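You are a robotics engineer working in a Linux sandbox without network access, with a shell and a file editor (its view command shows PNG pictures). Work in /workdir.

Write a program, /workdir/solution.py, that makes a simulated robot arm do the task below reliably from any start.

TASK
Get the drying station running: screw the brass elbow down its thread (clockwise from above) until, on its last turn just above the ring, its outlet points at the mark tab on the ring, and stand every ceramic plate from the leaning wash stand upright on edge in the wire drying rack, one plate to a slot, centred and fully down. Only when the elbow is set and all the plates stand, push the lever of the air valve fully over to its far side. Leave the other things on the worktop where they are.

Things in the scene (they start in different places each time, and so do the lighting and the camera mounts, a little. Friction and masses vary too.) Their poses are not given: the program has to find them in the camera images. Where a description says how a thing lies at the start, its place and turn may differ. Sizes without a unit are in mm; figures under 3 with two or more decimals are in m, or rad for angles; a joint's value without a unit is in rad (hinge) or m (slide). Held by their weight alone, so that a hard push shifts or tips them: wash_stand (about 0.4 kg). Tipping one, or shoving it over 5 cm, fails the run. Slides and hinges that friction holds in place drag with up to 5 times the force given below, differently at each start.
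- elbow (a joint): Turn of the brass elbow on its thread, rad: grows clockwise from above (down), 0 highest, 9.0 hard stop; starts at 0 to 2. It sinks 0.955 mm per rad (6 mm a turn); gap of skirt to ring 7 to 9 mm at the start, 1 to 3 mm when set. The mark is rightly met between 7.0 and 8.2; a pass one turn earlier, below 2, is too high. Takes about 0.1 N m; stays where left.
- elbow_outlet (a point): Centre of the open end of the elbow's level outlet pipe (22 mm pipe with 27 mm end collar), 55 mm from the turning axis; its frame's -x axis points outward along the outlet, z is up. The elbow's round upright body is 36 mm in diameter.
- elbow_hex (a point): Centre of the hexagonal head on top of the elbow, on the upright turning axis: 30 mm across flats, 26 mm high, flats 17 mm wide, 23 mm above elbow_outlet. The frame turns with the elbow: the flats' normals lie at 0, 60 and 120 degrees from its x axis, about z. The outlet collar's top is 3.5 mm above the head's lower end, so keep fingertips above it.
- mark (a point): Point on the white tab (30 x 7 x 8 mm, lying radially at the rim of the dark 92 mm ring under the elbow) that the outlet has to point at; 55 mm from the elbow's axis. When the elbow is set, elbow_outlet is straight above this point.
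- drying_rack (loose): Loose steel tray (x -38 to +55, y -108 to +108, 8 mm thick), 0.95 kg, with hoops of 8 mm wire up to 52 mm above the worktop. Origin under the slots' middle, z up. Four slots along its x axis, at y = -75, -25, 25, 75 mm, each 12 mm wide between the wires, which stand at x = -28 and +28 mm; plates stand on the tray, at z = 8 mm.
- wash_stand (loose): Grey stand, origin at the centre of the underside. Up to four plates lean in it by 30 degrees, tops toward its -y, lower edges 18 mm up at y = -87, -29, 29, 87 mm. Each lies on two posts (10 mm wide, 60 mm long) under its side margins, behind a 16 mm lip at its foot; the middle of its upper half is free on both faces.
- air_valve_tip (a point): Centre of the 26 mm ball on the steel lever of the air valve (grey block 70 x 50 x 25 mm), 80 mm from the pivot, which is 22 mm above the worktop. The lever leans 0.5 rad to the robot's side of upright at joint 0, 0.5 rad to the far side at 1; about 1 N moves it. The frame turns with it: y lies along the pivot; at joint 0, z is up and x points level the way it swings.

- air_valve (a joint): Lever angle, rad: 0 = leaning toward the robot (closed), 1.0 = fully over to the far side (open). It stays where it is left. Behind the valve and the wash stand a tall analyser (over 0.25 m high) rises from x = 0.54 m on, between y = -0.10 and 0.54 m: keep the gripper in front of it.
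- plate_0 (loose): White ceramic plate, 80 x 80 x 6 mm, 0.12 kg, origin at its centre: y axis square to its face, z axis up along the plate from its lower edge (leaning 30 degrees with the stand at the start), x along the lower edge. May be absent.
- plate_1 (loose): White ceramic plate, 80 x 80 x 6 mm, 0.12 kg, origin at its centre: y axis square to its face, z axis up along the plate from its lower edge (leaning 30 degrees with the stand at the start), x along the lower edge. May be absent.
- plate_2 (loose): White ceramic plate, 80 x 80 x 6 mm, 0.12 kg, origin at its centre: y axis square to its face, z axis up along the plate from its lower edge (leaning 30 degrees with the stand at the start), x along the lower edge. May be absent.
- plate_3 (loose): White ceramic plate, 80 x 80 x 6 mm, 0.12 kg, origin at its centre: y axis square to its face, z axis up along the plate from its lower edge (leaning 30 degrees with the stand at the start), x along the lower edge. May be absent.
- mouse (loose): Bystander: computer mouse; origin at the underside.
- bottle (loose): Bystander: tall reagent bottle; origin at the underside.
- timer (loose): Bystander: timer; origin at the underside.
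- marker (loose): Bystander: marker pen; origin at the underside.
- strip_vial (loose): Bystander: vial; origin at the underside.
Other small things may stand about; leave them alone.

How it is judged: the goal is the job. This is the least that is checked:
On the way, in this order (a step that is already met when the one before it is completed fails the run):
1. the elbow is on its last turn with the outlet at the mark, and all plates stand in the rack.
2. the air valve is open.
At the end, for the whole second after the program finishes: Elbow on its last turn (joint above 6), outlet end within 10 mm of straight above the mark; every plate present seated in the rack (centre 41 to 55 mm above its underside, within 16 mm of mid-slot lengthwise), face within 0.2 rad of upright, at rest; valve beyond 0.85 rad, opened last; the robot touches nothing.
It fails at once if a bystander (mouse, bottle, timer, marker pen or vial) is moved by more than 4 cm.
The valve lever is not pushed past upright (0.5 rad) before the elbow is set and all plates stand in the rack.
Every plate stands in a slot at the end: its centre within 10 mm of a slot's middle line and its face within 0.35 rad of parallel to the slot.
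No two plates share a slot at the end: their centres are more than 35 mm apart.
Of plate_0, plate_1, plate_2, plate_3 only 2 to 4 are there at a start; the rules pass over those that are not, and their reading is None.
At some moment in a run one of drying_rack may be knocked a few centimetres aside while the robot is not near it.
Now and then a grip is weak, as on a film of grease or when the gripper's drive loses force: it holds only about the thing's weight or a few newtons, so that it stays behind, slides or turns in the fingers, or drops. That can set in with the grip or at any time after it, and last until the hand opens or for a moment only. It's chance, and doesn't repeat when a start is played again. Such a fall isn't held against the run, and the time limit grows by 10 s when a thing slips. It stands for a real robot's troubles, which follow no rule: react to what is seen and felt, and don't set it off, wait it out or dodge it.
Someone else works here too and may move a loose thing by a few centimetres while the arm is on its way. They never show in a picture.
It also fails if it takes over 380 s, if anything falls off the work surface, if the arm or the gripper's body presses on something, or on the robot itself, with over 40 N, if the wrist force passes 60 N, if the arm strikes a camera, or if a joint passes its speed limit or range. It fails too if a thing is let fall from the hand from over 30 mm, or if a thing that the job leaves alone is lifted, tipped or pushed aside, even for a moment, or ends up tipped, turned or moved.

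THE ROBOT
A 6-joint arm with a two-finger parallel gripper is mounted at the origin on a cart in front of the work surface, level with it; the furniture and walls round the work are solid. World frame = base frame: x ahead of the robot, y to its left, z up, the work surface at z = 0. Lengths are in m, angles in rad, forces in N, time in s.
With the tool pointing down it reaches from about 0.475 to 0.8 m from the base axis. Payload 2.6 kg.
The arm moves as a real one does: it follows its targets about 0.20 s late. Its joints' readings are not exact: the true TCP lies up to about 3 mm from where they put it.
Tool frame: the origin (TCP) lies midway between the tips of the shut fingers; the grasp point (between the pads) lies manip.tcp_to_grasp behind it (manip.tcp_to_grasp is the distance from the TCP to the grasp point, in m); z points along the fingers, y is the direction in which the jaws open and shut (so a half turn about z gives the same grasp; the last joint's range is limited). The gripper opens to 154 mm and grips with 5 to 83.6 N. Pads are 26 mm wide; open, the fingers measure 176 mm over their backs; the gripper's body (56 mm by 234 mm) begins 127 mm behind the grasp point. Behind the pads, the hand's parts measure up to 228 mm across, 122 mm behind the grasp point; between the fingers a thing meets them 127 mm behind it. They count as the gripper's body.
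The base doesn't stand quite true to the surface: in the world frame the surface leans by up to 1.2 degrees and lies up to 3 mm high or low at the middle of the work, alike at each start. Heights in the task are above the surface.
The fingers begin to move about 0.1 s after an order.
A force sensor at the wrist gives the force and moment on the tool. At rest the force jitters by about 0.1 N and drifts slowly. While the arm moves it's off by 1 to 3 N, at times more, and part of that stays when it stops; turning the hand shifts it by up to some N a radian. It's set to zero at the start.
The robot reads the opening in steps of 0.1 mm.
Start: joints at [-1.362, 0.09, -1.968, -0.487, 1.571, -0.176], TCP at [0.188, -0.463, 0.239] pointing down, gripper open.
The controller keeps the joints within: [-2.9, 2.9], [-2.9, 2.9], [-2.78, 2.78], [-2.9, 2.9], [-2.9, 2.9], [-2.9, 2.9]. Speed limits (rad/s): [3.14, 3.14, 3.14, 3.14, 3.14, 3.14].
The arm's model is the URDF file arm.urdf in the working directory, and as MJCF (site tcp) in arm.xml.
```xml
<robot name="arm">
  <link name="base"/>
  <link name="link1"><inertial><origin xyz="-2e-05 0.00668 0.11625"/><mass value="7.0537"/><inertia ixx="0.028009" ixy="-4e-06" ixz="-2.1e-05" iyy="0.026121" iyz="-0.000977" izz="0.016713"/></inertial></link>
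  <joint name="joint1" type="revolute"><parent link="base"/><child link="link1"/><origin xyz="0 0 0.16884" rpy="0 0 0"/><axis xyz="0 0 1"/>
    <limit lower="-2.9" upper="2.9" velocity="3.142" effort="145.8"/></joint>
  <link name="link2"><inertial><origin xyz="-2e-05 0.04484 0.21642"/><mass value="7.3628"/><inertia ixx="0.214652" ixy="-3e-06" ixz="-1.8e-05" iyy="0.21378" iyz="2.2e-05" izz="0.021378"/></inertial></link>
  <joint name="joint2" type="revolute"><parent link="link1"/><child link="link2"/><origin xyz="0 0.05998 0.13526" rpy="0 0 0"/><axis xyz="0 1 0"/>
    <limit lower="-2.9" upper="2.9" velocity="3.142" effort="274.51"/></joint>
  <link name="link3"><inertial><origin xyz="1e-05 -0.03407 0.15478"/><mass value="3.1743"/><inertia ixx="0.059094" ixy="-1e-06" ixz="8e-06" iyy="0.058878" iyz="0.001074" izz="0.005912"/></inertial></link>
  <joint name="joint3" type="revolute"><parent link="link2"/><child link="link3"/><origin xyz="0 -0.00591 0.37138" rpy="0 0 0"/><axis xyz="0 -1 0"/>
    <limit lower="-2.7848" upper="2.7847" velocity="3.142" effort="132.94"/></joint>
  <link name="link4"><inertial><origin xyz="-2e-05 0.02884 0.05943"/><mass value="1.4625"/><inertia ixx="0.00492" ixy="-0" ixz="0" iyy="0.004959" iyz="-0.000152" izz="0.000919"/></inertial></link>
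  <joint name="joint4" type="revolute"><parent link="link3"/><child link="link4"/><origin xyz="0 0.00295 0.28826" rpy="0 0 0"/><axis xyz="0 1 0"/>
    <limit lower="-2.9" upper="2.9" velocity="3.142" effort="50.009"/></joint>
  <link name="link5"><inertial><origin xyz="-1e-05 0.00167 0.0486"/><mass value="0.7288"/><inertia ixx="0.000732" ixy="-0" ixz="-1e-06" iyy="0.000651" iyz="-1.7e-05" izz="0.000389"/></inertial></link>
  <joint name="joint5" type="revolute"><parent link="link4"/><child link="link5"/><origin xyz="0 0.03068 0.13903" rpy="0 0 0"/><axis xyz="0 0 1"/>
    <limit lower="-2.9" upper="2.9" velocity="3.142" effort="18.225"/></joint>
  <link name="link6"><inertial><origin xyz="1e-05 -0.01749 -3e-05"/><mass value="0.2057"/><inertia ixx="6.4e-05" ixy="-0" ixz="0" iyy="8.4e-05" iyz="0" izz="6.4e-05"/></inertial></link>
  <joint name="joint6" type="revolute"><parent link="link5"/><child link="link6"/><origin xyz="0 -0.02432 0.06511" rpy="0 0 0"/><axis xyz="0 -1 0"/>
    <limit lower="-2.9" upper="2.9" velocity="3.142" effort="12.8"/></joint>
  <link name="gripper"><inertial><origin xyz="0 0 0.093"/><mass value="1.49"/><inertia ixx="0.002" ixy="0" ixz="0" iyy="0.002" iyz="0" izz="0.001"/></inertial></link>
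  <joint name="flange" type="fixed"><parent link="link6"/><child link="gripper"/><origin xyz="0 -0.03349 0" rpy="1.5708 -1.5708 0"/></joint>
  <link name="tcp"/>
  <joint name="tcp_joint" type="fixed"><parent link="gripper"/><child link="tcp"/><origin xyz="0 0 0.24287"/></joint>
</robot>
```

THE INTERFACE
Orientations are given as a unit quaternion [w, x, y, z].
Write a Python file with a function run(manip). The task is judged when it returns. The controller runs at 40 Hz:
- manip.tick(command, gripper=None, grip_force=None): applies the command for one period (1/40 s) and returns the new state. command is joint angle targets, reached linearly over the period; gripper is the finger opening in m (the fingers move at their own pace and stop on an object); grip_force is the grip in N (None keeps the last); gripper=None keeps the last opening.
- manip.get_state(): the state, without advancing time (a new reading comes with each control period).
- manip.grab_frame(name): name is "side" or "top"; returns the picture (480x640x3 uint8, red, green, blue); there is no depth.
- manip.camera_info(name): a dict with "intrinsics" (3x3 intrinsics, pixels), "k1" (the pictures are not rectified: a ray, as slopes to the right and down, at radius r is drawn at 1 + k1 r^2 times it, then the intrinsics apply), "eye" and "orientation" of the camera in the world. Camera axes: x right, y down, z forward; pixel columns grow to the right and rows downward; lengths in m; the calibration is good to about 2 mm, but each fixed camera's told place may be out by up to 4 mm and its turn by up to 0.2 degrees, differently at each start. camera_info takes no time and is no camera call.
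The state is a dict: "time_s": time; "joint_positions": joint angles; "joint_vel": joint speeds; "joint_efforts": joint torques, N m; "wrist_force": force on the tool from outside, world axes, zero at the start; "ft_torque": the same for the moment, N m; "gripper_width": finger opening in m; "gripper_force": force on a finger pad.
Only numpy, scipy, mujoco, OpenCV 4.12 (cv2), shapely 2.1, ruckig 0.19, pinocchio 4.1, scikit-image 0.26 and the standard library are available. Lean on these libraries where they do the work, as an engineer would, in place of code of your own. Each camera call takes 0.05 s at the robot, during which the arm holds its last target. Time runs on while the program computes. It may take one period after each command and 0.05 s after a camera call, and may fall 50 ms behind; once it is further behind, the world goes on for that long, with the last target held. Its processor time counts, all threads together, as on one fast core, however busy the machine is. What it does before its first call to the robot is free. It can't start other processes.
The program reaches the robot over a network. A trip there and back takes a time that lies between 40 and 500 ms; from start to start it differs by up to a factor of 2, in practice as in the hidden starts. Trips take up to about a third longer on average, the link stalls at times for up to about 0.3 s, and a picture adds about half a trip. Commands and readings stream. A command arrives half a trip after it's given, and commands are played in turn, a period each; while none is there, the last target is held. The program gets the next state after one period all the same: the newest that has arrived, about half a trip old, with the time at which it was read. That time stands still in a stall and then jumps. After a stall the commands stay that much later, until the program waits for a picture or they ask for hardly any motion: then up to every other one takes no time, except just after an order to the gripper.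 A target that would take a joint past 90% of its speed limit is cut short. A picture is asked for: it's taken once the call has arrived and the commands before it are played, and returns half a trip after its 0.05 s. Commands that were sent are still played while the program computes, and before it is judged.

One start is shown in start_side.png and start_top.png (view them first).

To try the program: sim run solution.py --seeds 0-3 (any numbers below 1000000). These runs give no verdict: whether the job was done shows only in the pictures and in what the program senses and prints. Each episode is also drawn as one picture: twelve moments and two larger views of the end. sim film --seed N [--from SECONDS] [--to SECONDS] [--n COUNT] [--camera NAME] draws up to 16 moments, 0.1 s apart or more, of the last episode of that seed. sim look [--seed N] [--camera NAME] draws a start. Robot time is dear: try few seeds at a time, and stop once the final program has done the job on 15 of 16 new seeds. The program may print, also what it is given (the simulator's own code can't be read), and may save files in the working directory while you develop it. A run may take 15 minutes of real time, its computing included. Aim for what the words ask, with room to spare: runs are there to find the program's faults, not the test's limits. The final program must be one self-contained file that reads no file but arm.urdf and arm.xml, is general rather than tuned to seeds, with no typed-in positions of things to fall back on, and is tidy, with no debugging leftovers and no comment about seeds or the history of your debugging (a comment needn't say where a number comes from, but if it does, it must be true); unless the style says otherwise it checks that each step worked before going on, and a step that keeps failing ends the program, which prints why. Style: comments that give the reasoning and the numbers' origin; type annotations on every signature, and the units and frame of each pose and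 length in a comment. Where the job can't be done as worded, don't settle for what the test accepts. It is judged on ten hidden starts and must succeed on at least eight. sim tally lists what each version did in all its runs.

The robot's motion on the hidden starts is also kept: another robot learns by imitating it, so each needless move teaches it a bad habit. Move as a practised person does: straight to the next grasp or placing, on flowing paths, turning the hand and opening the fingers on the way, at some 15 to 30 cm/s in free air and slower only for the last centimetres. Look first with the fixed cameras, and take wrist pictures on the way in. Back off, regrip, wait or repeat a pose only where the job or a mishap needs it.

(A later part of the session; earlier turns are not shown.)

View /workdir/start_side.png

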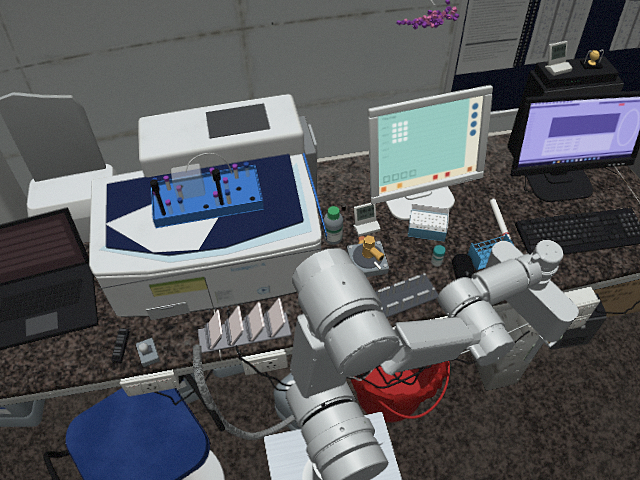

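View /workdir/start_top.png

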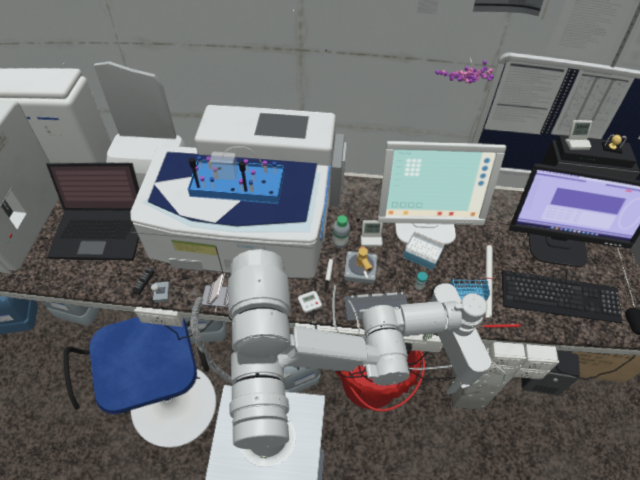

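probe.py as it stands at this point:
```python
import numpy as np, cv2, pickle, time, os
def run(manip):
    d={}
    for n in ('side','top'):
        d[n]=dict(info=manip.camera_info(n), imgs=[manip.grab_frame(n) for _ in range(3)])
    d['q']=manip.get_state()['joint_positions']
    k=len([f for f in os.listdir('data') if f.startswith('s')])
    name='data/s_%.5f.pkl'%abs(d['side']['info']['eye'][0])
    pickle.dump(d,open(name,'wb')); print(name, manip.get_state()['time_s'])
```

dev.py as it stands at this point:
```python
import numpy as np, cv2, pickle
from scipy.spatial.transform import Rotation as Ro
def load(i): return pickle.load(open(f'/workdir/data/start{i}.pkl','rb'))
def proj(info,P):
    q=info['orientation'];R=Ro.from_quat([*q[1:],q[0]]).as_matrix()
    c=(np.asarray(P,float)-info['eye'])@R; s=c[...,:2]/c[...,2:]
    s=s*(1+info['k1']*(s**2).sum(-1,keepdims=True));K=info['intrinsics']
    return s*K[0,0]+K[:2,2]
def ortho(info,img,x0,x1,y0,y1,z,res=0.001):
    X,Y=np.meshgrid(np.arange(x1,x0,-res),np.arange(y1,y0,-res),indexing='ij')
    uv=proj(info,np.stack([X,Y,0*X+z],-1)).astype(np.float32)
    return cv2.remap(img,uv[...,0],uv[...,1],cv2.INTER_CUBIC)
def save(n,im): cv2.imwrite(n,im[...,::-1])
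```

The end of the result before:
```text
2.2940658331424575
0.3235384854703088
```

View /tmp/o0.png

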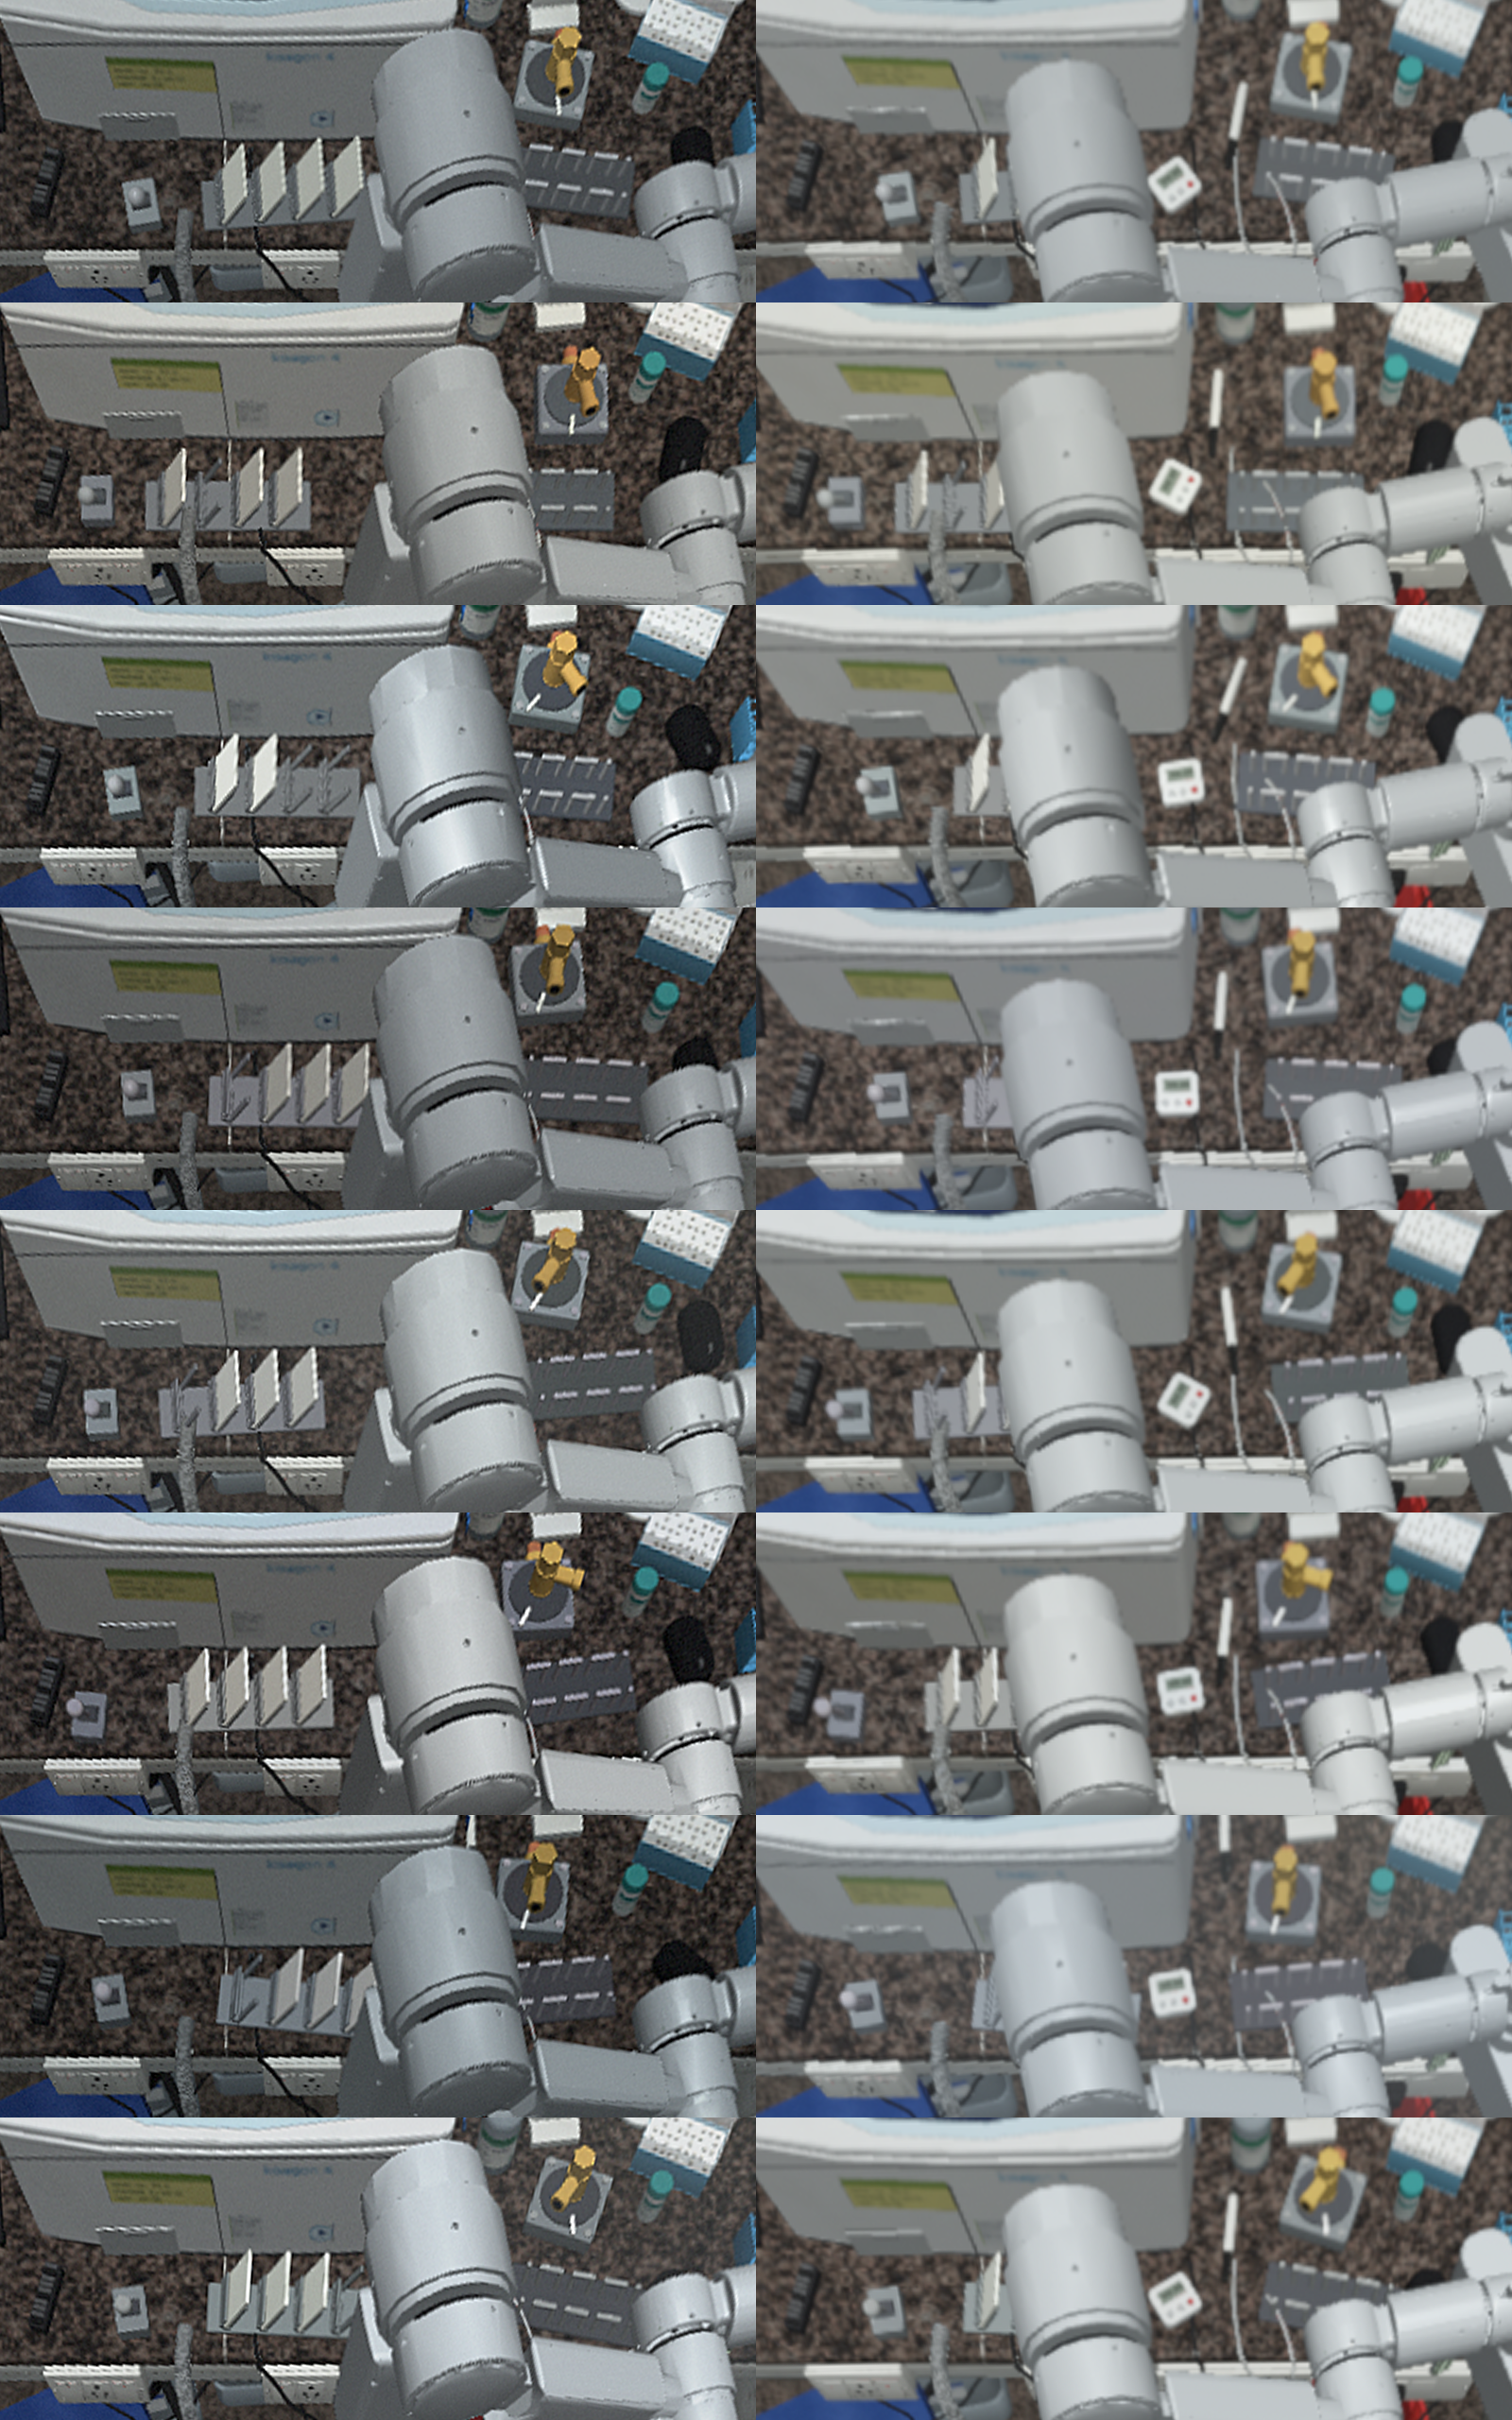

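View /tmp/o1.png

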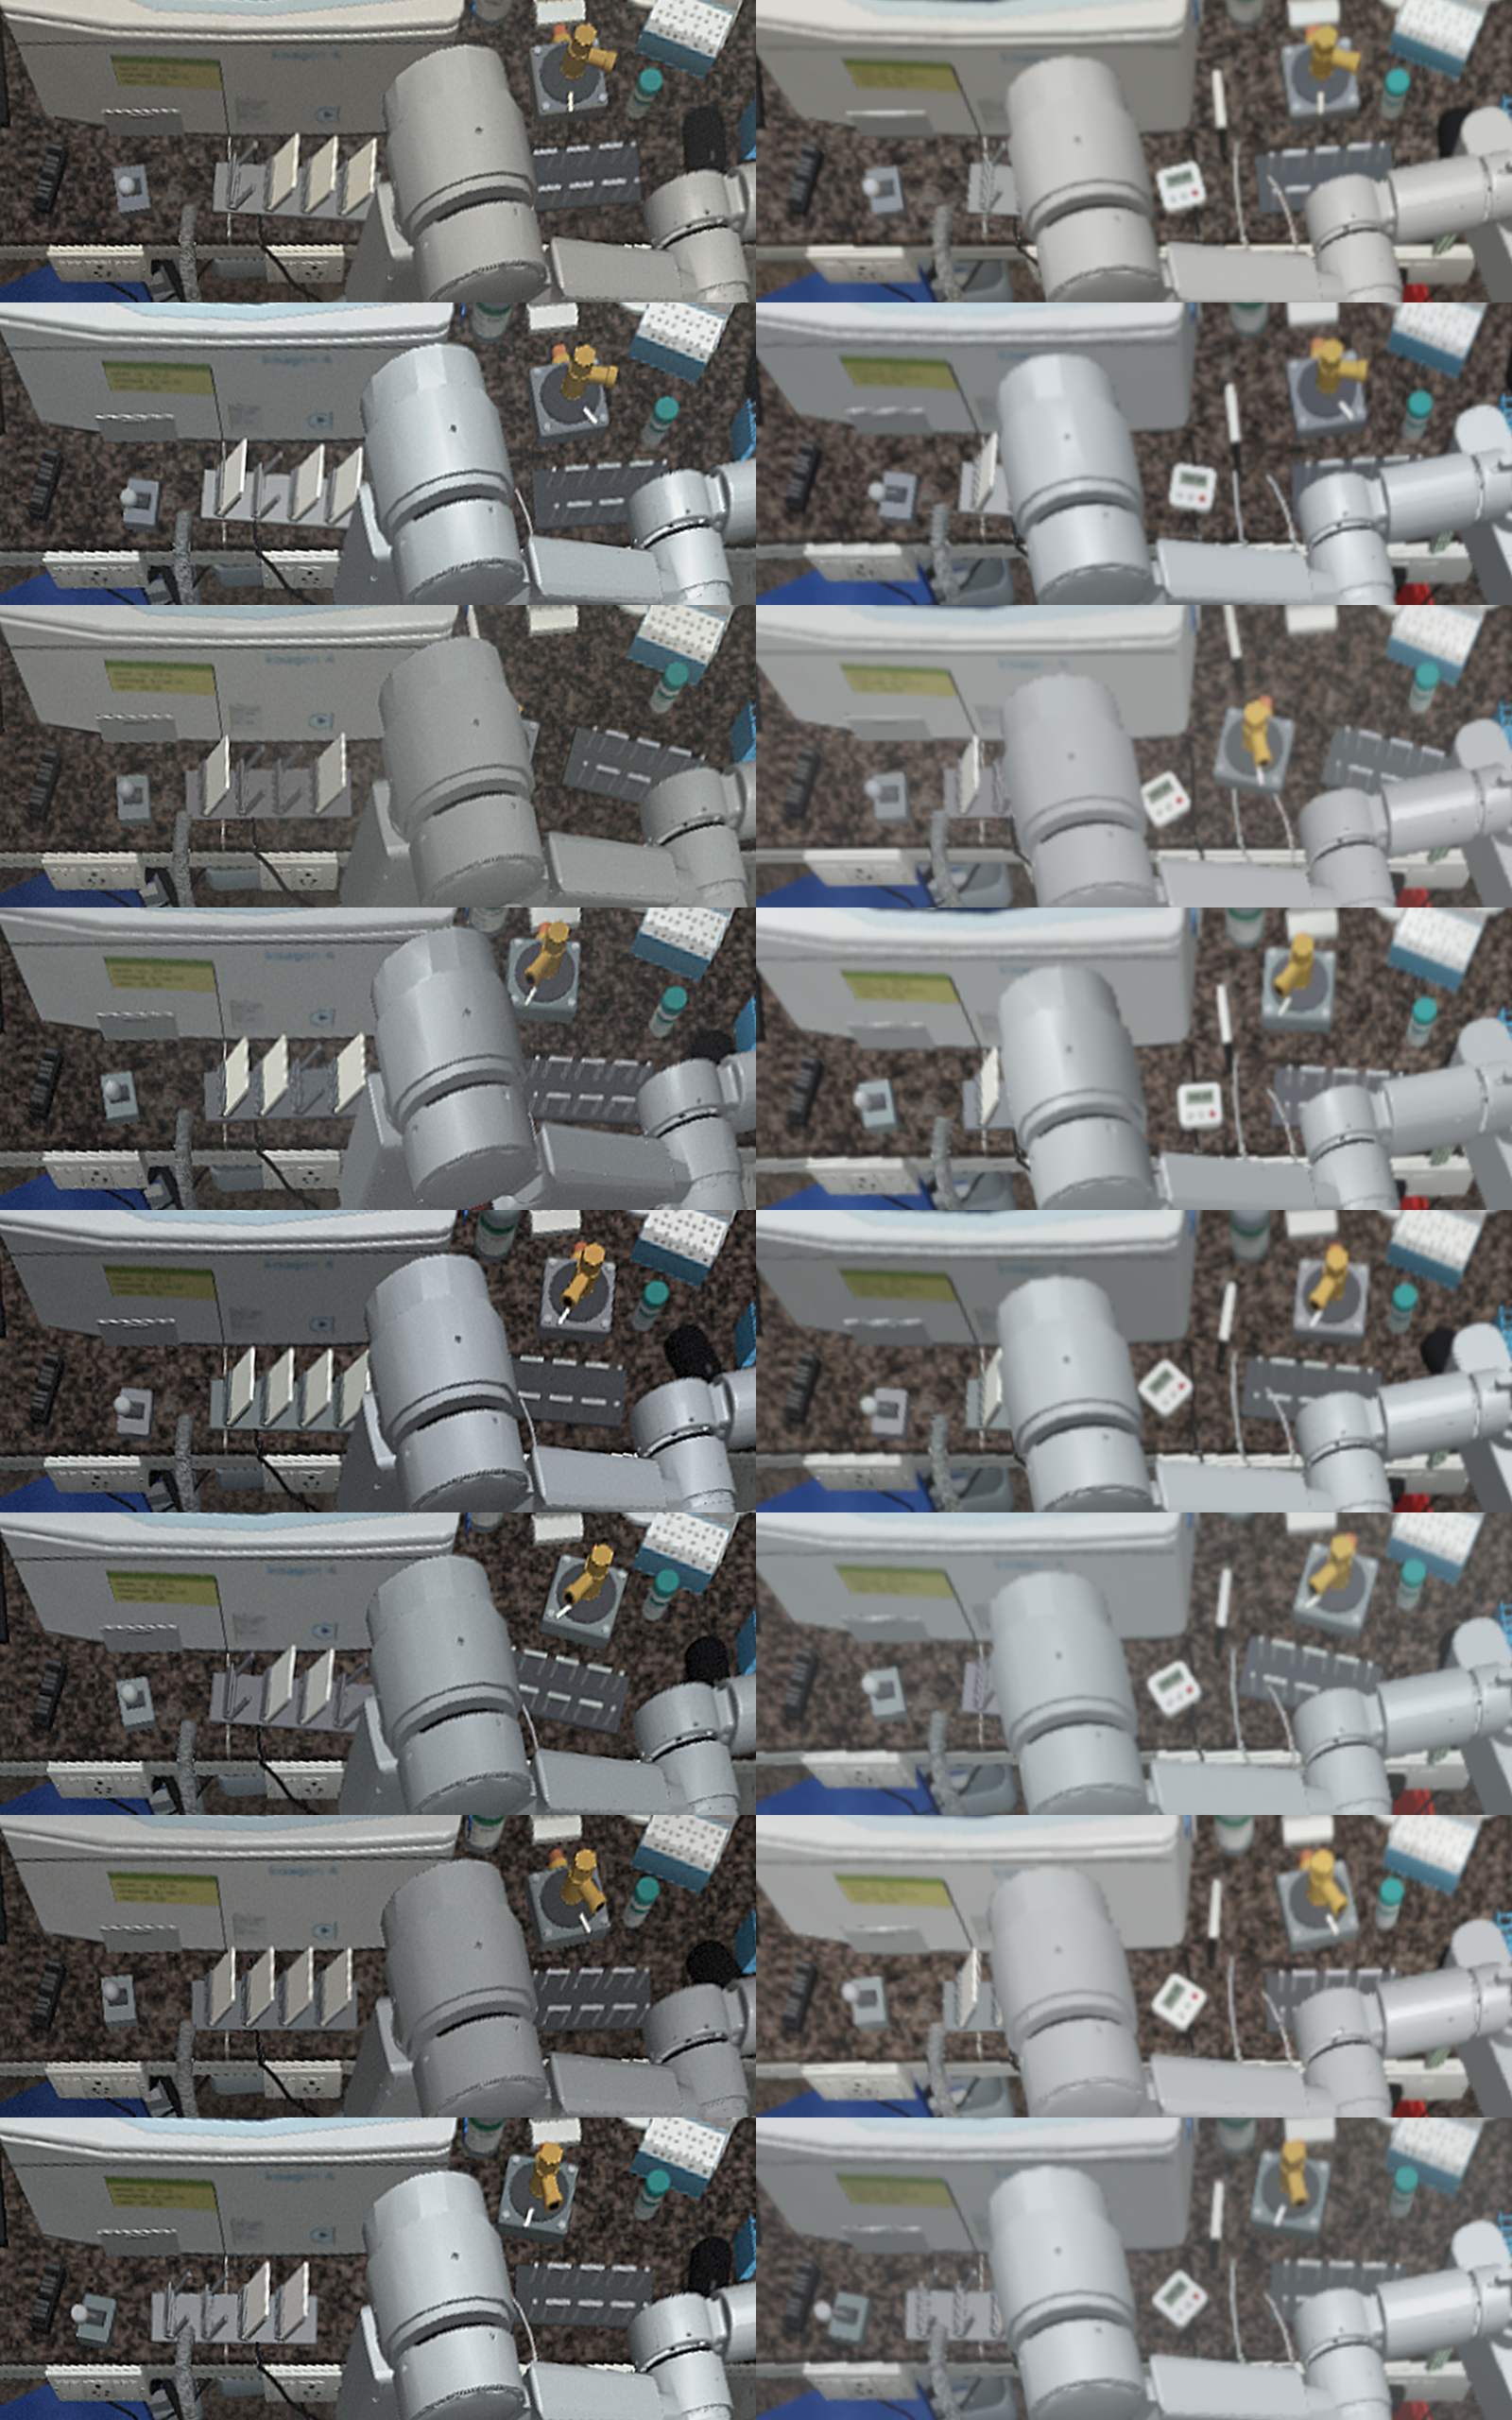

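```bash
cd /workdir; cat > kin.py <<'E'
import numpy as np, mujoco
from scipy.spatial.transform import Rotation as Ro
M=mujoco.MjModel.from_xml_path('/workdir/arm.xml'); D=mujoco.MjData(M)
def fk(q):
    D.qpos[:]=q; mujoco.mj_kinematics(M,D); return D.site_xpos[0].copy(), D.site_xmat[0].reshape(3,3).copy()
def ik(p,R,q):
    q=np.array(q,float); J=np.zeros((6,6))
    for _ in range(100):
        p0,R0=fk(q); e=np.r_[p-p0,Ro.from_matrix(R@R0.T).as_rotvec()]
        if np.abs(e).max()<1e-6: break
        mujoco.mj_comPos(M,D); mujoco.mj_jacSite(M,D,J[:3],J[3:],0)
        d=np.linalg.solve(J.T@J+1e-6*np.eye(6),J.T@e); q+=d*min(1,0.3/np.abs(d).max())
    return q
def tool(yaw,tilt=0):
    return Ro.from_euler('ZX',[yaw,tilt]).as_matrix()@np.diag([1,-1,-1.])
Q0=np.array([-1.362, 0.09, -1.968, -0.487, 1.571, -0.176])
class B:
    def __init__(s,m): s.m=m; s.q=m.get_state()['joint_positions'].copy(); s.log=[]; s.w=None; s.f=None
    def tick(s,q):
        s.q=q; s.s=s.m.tick(q,s.w,s.f); s.log.append((q.copy(),s.s)); return s.s
    def wait(s,t):
        for _ in range(int(t*40)): s.tick(s.q)
    def go(s,p,R=None,v=0.2,stop=None):
        p0,R0=fk(s.q); R=R0 if R is None else R; rv=Ro.from_matrix(R@R0.T).as_rotvec(); p=np.array(p,float)
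        n=int(40*max(np.linalg.norm(p-p0)/v,np.linalg.norm(rv)/0.9,0.5))
        for i in range(1,n+1):
            u=i/n; u=u if stop else u*u*(3-2*u)
            st=s.tick(ik(p0+u*(p-p0),Ro.from_rotvec(u*rv).as_matrix()@R0,s.q))
            if stop and stop(st): return True
    def snap(s):
        s.wait(0.5); return dict(q=s.s['joint_positions'],w=s.s['gripper_width'],**{n:dict(info=s.m.camera_info(n),imgs=[s.m.grab_frame(n)]) for n in ('side','top')})
E
python -c "
from kin import *
np.set_printoptions(precision=3,suppress=True)
print(fk(Q0)); print(D.xpos)
for p,y,t in [((.66,-.28,.12),0,0),((.49,-.3,.07),0,0),((.47,.05,.07),0,.52),((.47,.3,.07),0,.52),((.45,.42,.09),0,0),((.45,0,.2),0,0)]:
  for o in (0,np.pi):
    q=ik(np.array(p),tool(y+o,t*(1 if o==0 else -1)),Q0);print(p,o,q)
"; sim look --seed 10 --camera foo; sim look --seed 10; ls pics
```

```text
(array([ 0.188, -0.463,  0.238]), array([[ 0.375, -0.927,  0.   ],
       [-0.927, -0.375,  0.   ],
       [-0.   , -0.   , -1.   ]]))
[[ 0.     0.     0.   ]
 [ 0.     0.     0.169]
 [ 0.059  0.012  0.304]
 [ 0.06  -0.021  0.674]
 [ 0.115 -0.27   0.539]
 [ 0.174 -0.4    0.539]
 [ 0.188 -0.463  0.515]
 [ 0.188 -0.463  0.481]]
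(0.66, -0.28, 0.12) 0 [-0.524  0.777 -1.335 -0.541  1.571 -0.524]
(0.66, -0.28, 0.12) 3.141592653589793 [-0.524  0.776 -1.335 -0.541  1.571  2.618]
(0.49, -0.3, 0.07) 0 [-0.703  0.591 -1.976 -0.996  1.571 -0.703]
(0.49, -0.3, 0.07) 3.141592653589793 [-0.703  0.591 -1.976 -0.996  1.571  2.439]
(0.47, 0.05, 0.07) 0 [-0.392  0.444 -2.293 -0.951  2.048 -0.445]
(0.47, 0.05, 0.07) 3.141592653589793 [-0.392  0.444 -2.293 -0.951  2.048  2.697]
(0.47, 0.3, 0.07) 0 [ 0.131  0.656 -2.292 -1.451  2.086  0.151]
(0.47, 0.3, 0.07) 3.141592653589793 [ 0.131  0.656 -2.292 -1.451  2.086  3.293]
(0.45, 0.42, 0.09) 0 [ 0.608  0.617 -1.804 -0.849  1.571  0.608]
(0.45, 0.42, 0.09) 3.141592653589793 [ 0.608  0.617 -1.804 -0.849  1.571  3.75 ]
(0.45, 0, 0.2) 0 [-0.196  0.021 -2.201 -0.651  1.571 -0.196]
(0.45, 0, 0.2) 3.141592653589793 [-0.196  0.021 -2.201 -0.651  1.571  2.945]
picture: /workdir/pics/look_2.png
look_2.png
refused: cameras: side, top
```

```bash
cd /workdir; cat > probe.py <<'E'
import sys; sys.path.insert(0,'/workdir')
from kin import *
import pickle
def run(m):
    b=B(m); S=[]
    b.w=0.05
    b.go((.62,-.27,.22),tool(0)); S.append(b.snap())
    b.go((.62,-.27,.22),tool(-1.57)); S.append(b.snap())
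    b.w=0.006
    b.go((.49,-.3,.16),tool(0)); S.append(b.snap())
    b.go((.49,-.22,.16),tool(0)); S.append(b.snap())
    b.w=0.036
    b.go((.47,.05,.16),tool(0,.52)); S.append(b.snap())
    b.go((.47,.22,.16),tool(0,.52)); S.append(b.snap())
    b.w=0
    b.go((.42,.42,.16),tool(0)); S.append(b.snap())
    pickle.dump((S,b.log),open('data/poses.pkl','wb'))
E
sim run probe.py --seeds 1 --film; python -c "
from dev import *
S,_=pickle.load(open('data/poses.pkl','rb'))
save('/tmp/a.png',np.vstack([np.hstack([cv2.resize(d[n]['imgs'][0][170:380,110:500],None,fx=2,fy=2,interpolation=cv2.INTER_CUBIC) for n in ('side','top')]) for d in S]))"; ls pics
```

View /tmp/a.png

```text
seed 1: ran (17.4 s)
  peaks (forces smoothed over 0.04 s; joint_speed as a share of its limit): {'wrist_N': 2.38, 'joint_speed': 0.46}
seed 1 drawn, picture: /workdir/pics/film_19_1.png
1 run
film_19_1.png
look_2.png
```

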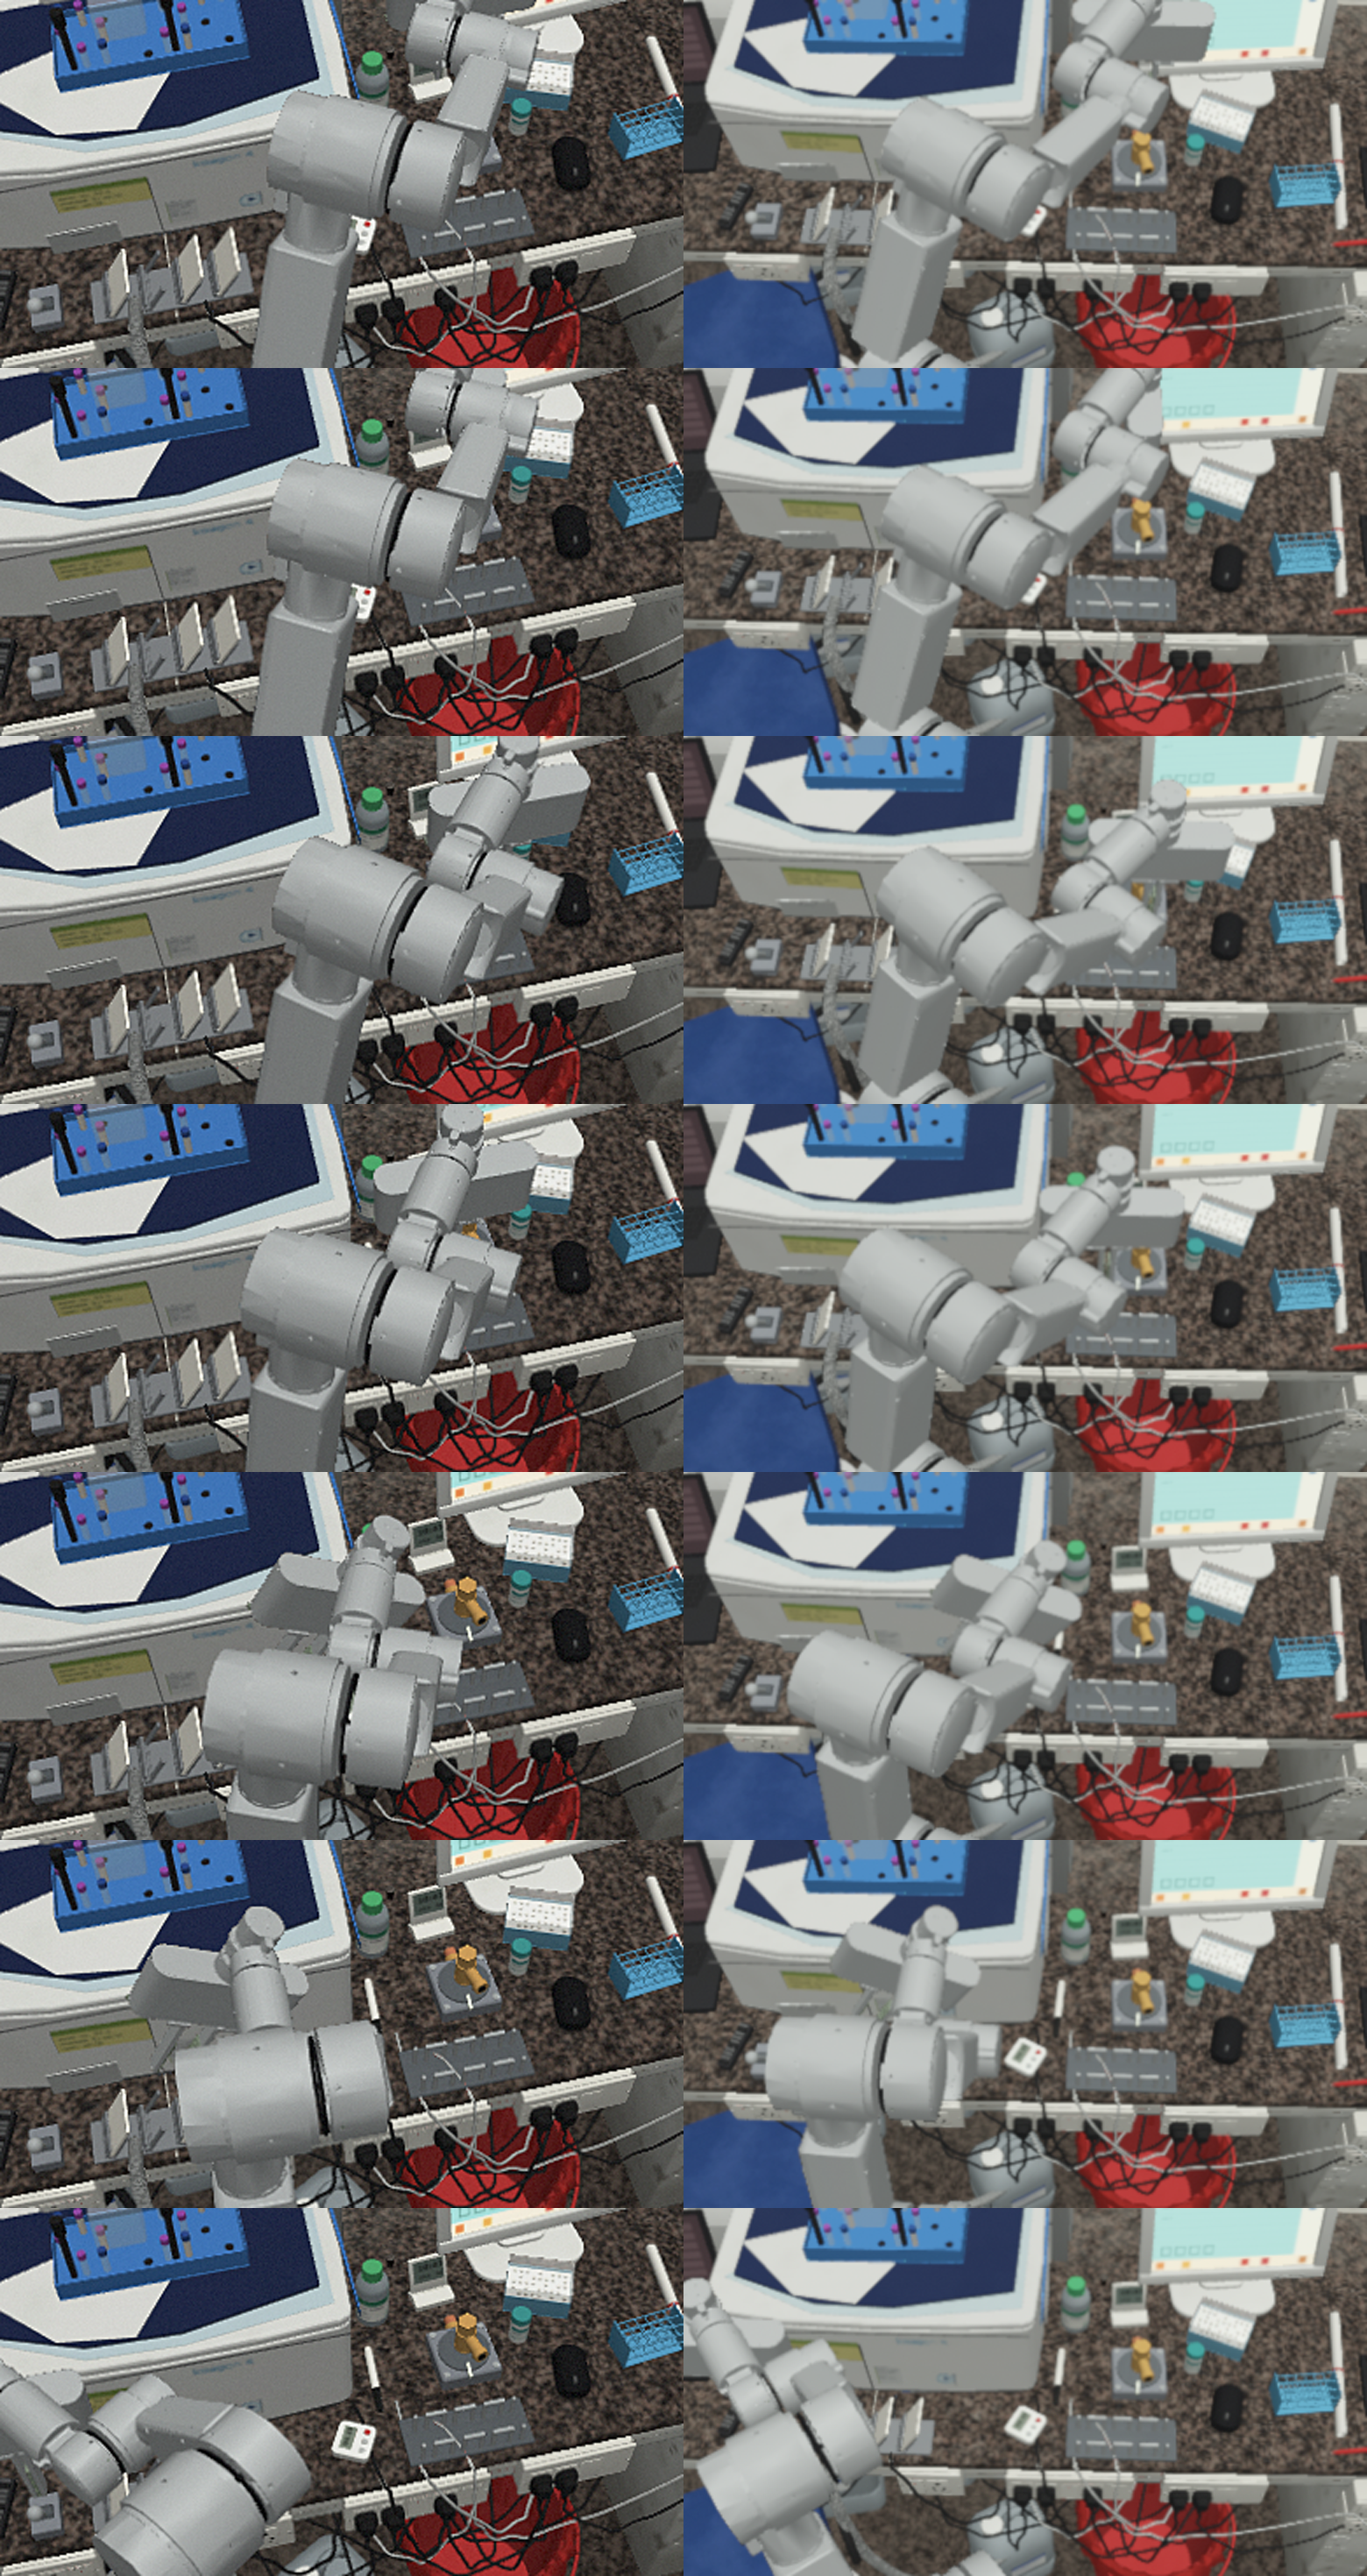

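View /workdir/pics/film_19_1.png

```bash
cd /workdir; python -c "
import matplotlib" ; python -c "
from kin import *
import pickle
np.set_printoptions(precision=4,suppress=True,linewidth=200)
S,L=pickle.load(open('data/poses.pkl','rb'))
for i,(q,s) in enumerate(L[:200]):
  if i%4==0: print(i,round(s['time_s'],3),fk(q)[0],fk(s['joint_positions'])[0],round(q[5],3),s['joint_positions'][5].round(3),s['wrist_force'].round(1),s['ft_torque'].round(2),round(s['gripper_width'],4))
"
```

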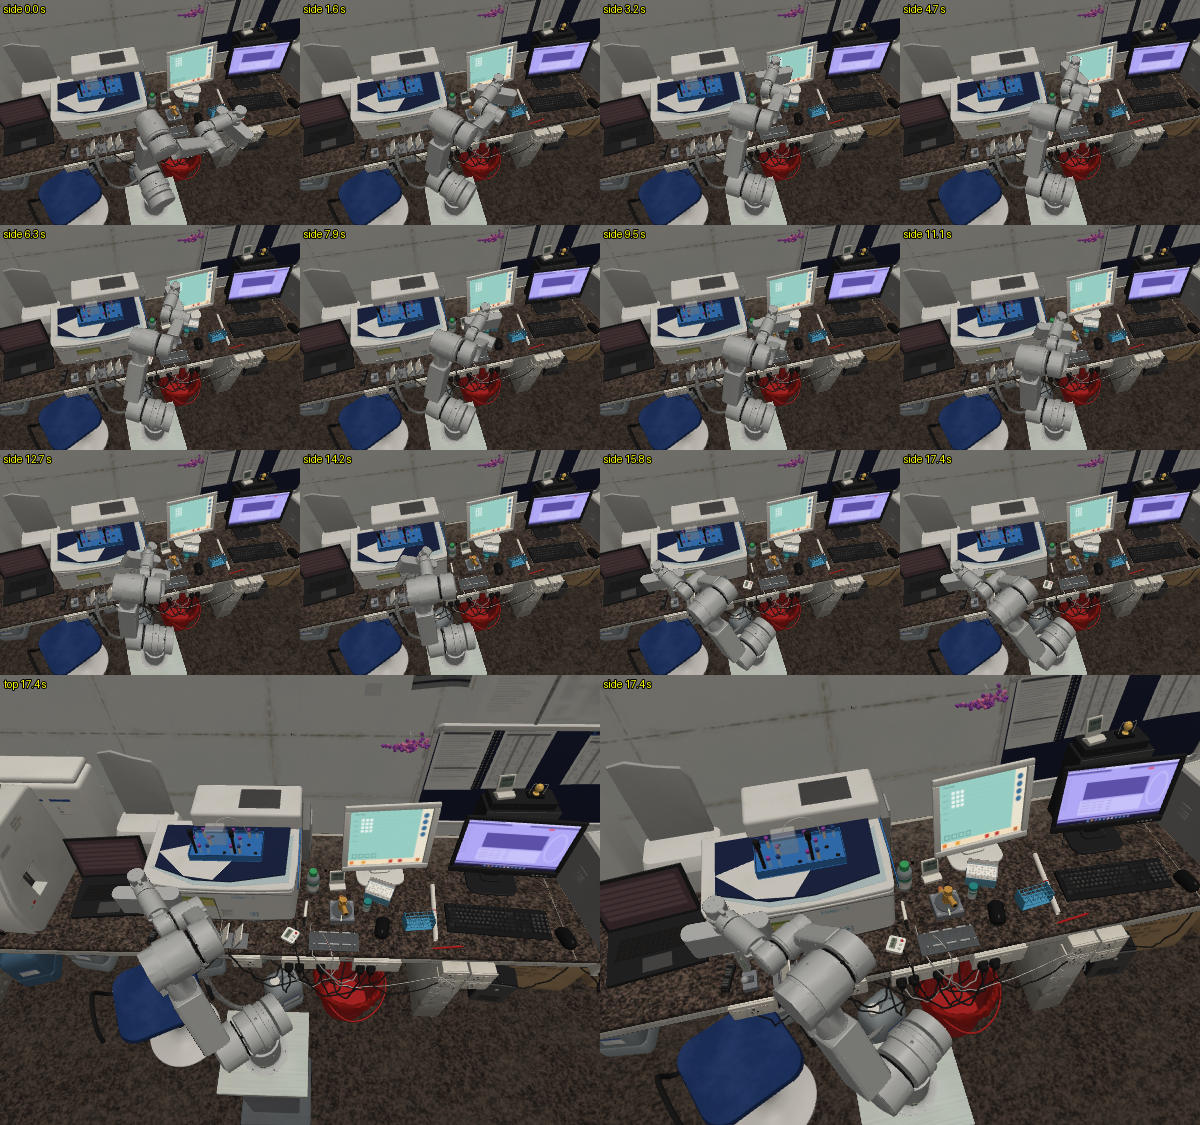

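```text
0 0.0 [ 0.1873 -0.4612  0.2349] [ 0.1872 -0.4612  0.2349] -0.176 -0.176 [0. 0. 0.] [0.01 0.01 0.  ] 0.1543
4 0.075 [ 0.1907 -0.4597  0.2348] [ 0.1872 -0.4615  0.2352] -0.178 -0.176 [-0.1  0.2 -0.1] [-0.01  0.03 -0.01] 0.1543
8 0.175 [ 0.1983 -0.4563  0.2346] [ 0.1872 -0.4614  0.2351] -0.182 -0.176 [-0.3  0.2 -0.2] [ 0.02  0.03 -0.  ] 0.1533
12 0.275 [ 0.2097 -0.4513  0.2342] [ 0.1872 -0.4614  0.2352] -0.189 -0.176 [-0.5 -0.  -0.4] [ 0.01  0.04 -0.01] 0.1351
16 0.358 [ 0.2245 -0.4447  0.2337] [ 0.1892 -0.4606  0.2351] -0.197 -0.177 [-1.1 -0.2 -0.3] [-0.01  0.1  -0.  ] 0.1152
20 0.45 [ 0.2423 -0.4369  0.233 ] [ 0.1948 -0.4583  0.2352] -0.206 -0.181 [-1.5 -0.2  0.4] [-0.04  0.11 -0.  ] 0.0924
24 0.575 [ 0.2628 -0.4278  0.2323] [ 0.2076 -0.4526  0.2352] -0.217 -0.188 [0.1 1.  1.3] [-0.02  0.07 -0.01] 0.0614
28 0.675 [ 0.2854 -0.4178  0.2316] [ 0.2218 -0.4462  0.2351] -0.229 -0.195 [-1.4  0.5 -0.8] [ 0.02  0.07 -0.  ] 0.0514
32 0.775 [ 0.3098 -0.4071  0.2307] [ 0.2385 -0.4381  0.2338] -0.243 -0.204 [-0.4  0.8 -1.9] [-0.01  0.06  0.  ] 0.0502
36 0.875 [ 0.3356 -0.3957  0.2298] [ 0.2573 -0.4279  0.2312] -0.258 -0.214 [-0.9  0.4 -0.7] [ 0.02  0.07 -0.  ] 0.05
40 0.958 [ 0.3624 -0.3838  0.2289] [ 0.2752 -0.42    0.2305] -0.276 -0.224 [ 1.   0.1 -1.2] [ 0.01  0.04 -0.  ] 0.05
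44 1.075 [ 0.3898 -0.3717  0.2279] [ 0.3026 -0.4083  0.2298] -0.295 -0.24 [-1.4  1.4  0.6] [-0.01  0.04  0.01] 0.05
48 1.175 [ 0.4174 -0.3595  0.227 ] [ 0.3277 -0.3973  0.2288] -0.316 -0.255 [-1.8  0.3 -2.1] [0.01 0.05 0.02] 0.05
52 1.275 [ 0.4448 -0.3474  0.226 ] [ 0.354 -0.386  0.228] -0.339 -0.272 [0.7 2.  1. ] [0.01 0.02 0.  ] 0.05
56 1.35 [ 0.4716 -0.3356  0.2251] [ 0.3744 -0.3775  0.2276] -0.364 -0.285 [0.1 0.8 0.5] [0.01 0.02 0.01] 0.05
60 1.467 [ 0.4974 -0.3242  0.2242] [ 0.4071 -0.3647  0.2274] -0.39 -0.309 [ 1.2  2.4 -1.5] [0.03 0.02 0.02] 0.05
64 1.575 [ 0.5218 -0.3134  0.2234] [ 0.4371 -0.3521  0.2268] -0.417 -0.334 [ 0.2  2.7 -1.5] [0.02 0.02 0.02] 0.05
68 1.675 [ 0.5444 -0.3034  0.2226] [ 0.4632 -0.3402  0.2256] -0.443 -0.357 [-0.7  2.7  0.1] [ 0.07 -0.03  0.02] 0.05
72 1.767 [ 0.5648 -0.2944  0.2219] [ 0.485  -0.3305  0.2246] -0.468 -0.378 [-1.   2.1  0.2] [0.02 0.04 0.02] 0.05
76 1.875 [ 0.5827 -0.2865  0.2213] [ 0.511  -0.3189  0.2237] -0.49 -0.405 [0.9 2.7 1.9] [0.04 0.01 0.03] 0.05
80 1.967 [ 0.5975 -0.28    0.2208] [ 0.5321 -0.3094  0.2227] -0.51 -0.429 [0.6 3.5 0.5] [ 0.03 -0.01  0.04] 0.05
84 2.067 [ 0.6089 -0.2749  0.2204] [ 0.5534 -0.2998  0.2217] -0.525 -0.454 [ 0.5  2.4 -0.2] [ 0.03 -0.    0.03] 0.05
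88 2.175 [ 0.6165 -0.2716  0.2201] [ 0.5739 -0.2904  0.2207] -0.536 -0.479 [ 2.8  3.8 -0.4] [0.06 0.   0.03] 0.05
92 2.267 [ 0.6199 -0.2701  0.22  ] [ 0.5886 -0.2837  0.22  ] -0.541 -0.498 [2.1 2.  0.7] [ 0.04 -0.02  0.04] 0.05
96 2.367 [ 0.62 -0.27  0.22] [ 0.6017 -0.2776  0.2192] -0.541 -0.515 [1.7 2.6 0.2] [ 0.06 -0.04  0.03] 0.05
100 2.475 [ 0.62 -0.27  0.22] [ 0.6116 -0.2729  0.2187] -0.541 -0.528 [ 1.3  2.3 -0.6] [ 0.08 -0.04  0.04] 0.05
104 2.575 [ 0.62 -0.27  0.22] [ 0.6167 -0.2708  0.2189] -0.541 -0.536 [ 1.1  3.  -0.3] [ 0.05 -0.03  0.05] 0.05
108 2.675 [ 0.62 -0.27  0.22] [ 0.6188 -0.2703  0.2195] -0.541 -0.539 [0.9 2.  0.1] [0.02 0.   0.03] 0.05
112 2.758 [ 0.62 -0.27  0.22] [ 0.6193 -0.2703  0.2198] -0.541 -0.54 [0.3 2.  0.1] [0.04 0.02 0.04] 0.05
116 3.283 [ 0.62 -0.27  0.22] [ 0.62   -0.2701  0.22  ] -0.532 -0.541 [ 0.3  2.4 -0.1] [0.03 0.02 0.04] 0.05
120 3.392 [ 0.62 -0.27  0.22] [ 0.62 -0.27  0.22] -0.496 -0.541 [ 0.2  2.2 -0.1] [0.03 0.03 0.04] 0.05
124 3.467 [ 0.62 -0.27  0.22] [ 0.62 -0.27  0.22] -0.434 -0.541 [ 0.4  2.2 -0. ] [0.03 0.01 0.05] 0.05
128 3.592 [ 0.62 -0.27  0.22] [ 0.62 -0.27  0.22] -0.35 -0.522 [ 0.5  2.3 -0.8] [0.03 0.03 0.05] 0.05
132 3.692 [ 0.62 -0.27  0.22] [ 0.62 -0.27  0.22] -0.249 -0.487 [ 0.   1.7 -0.7] [0.03 0.03 0.04] 0.05
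136 3.792 [ 0.62 -0.27  0.22] [ 0.62 -0.27  0.22] -0.134 -0.436 [ 1.   2.2 -0.1] [0.01 0.02 0.03] 0.05
140 3.883 [ 0.62 -0.27  0.22] [ 0.62 -0.27  0.22] -0.008 -0.369 [ 0.4  1.6 -0.2] [0.03 0.02 0.04] 0.05
144 3.992 [ 0.62 -0.27  0.22] [ 0.62 -0.27  0.22] 0.125 -0.269 [-0.6  1.7 -0.3] [0.03 0.03 0.04] 0.05
148 4.092 [ 0.62 -0.27  0.22] [ 0.62 -0.27  0.22] 0.261 -0.159 [ 0.6  1.4 -0.6] [0.02 0.03 0.03] 0.05
152 4.183 [ 0.62 -0.27  0.22] [ 0.62 -0.27  0.22] 0.397 -0.049 [ 0.2  0.8 -0.1] [0.03 0.03 0.02] 0.05
156 4.292 [ 0.62 -0.27  0.22] [ 0.62 -0.27  0.22] 0.528 0.09 [0.8 1.2 0.2] [0.02 0.03 0.02] 0.05
160 4.392 [ 0.62 -0.27  0.22] [ 0.62 -0.27  0.22] 0.652 0.223 [0.1 0.5 1.3] [0.03 0.02 0.02] 0.05
164 4.483 [ 0.62 -0.27  0.22] [ 0.62 -0.27  0.22] 0.764 0.346 [0.2 1.  0.3] [0.02 0.04 0.02] 0.05
168 4.592 [ 0.62 -0.27  0.22] [ 0.62 -0.27  0.22] 0.862 0.488 [ 0.  -0.2  0.5] [ 0.02  0.04 -0.  ] 0.05
172 4.683 [ 0.62 -0.27  0.22] [ 0.62 -0.27  0.22] 0.94 0.602 [ 0.4 -0.4 -0.6] [ 0.03  0.04 -0.02] 0.05
176 4.792 [ 0.62 -0.27  0.22] [ 0.62 -0.27  0.22] 0.996 0.725 [-0.7 -0.1  0.3] [ 0.02  0.04 -0.  ] 0.05
180 4.892 [ 0.62 -0.27  0.22] [ 0.62 -0.27  0.22] 1.025 0.824 [-0.3  0.  -0.4] [ 0.02  0.03 -0.01] 0.05
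184 4.992 [ 0.62 -0.27  0.22] [ 0.62 -0.27  0.22] 1.029 0.906 [-1.  -0.5  0.5] [ 0.03  0.02 -0.01] 0.05
188 5.067 [ 0.62 -0.27  0.22] [ 0.62 -0.27  0.22] 1.029 0.953 [-1.1 -0.4 -0. ] [ 0.03  0.03 -0.01] 0.05
192 5.175 [ 0.62 -0.27  0.22] [ 0.62 -0.27  0.22] 1.029 0.997 [-0.9 -0.2  0.1] [ 0.01  0.04 -0.02] 0.05
196 5.292 [ 0.62 -0.27  0.22] [ 0.62 -0.27  0.22] 1.029 1.018 [-1.1 -0.1 -0.1] [ 0.04  0.04 -0.02] 0.05
Traceback (most recent call last):
  File "<string>", line 2, in <module>
    import matplotlib
ModuleNotFoundError: No module named 'matplotlib'
```

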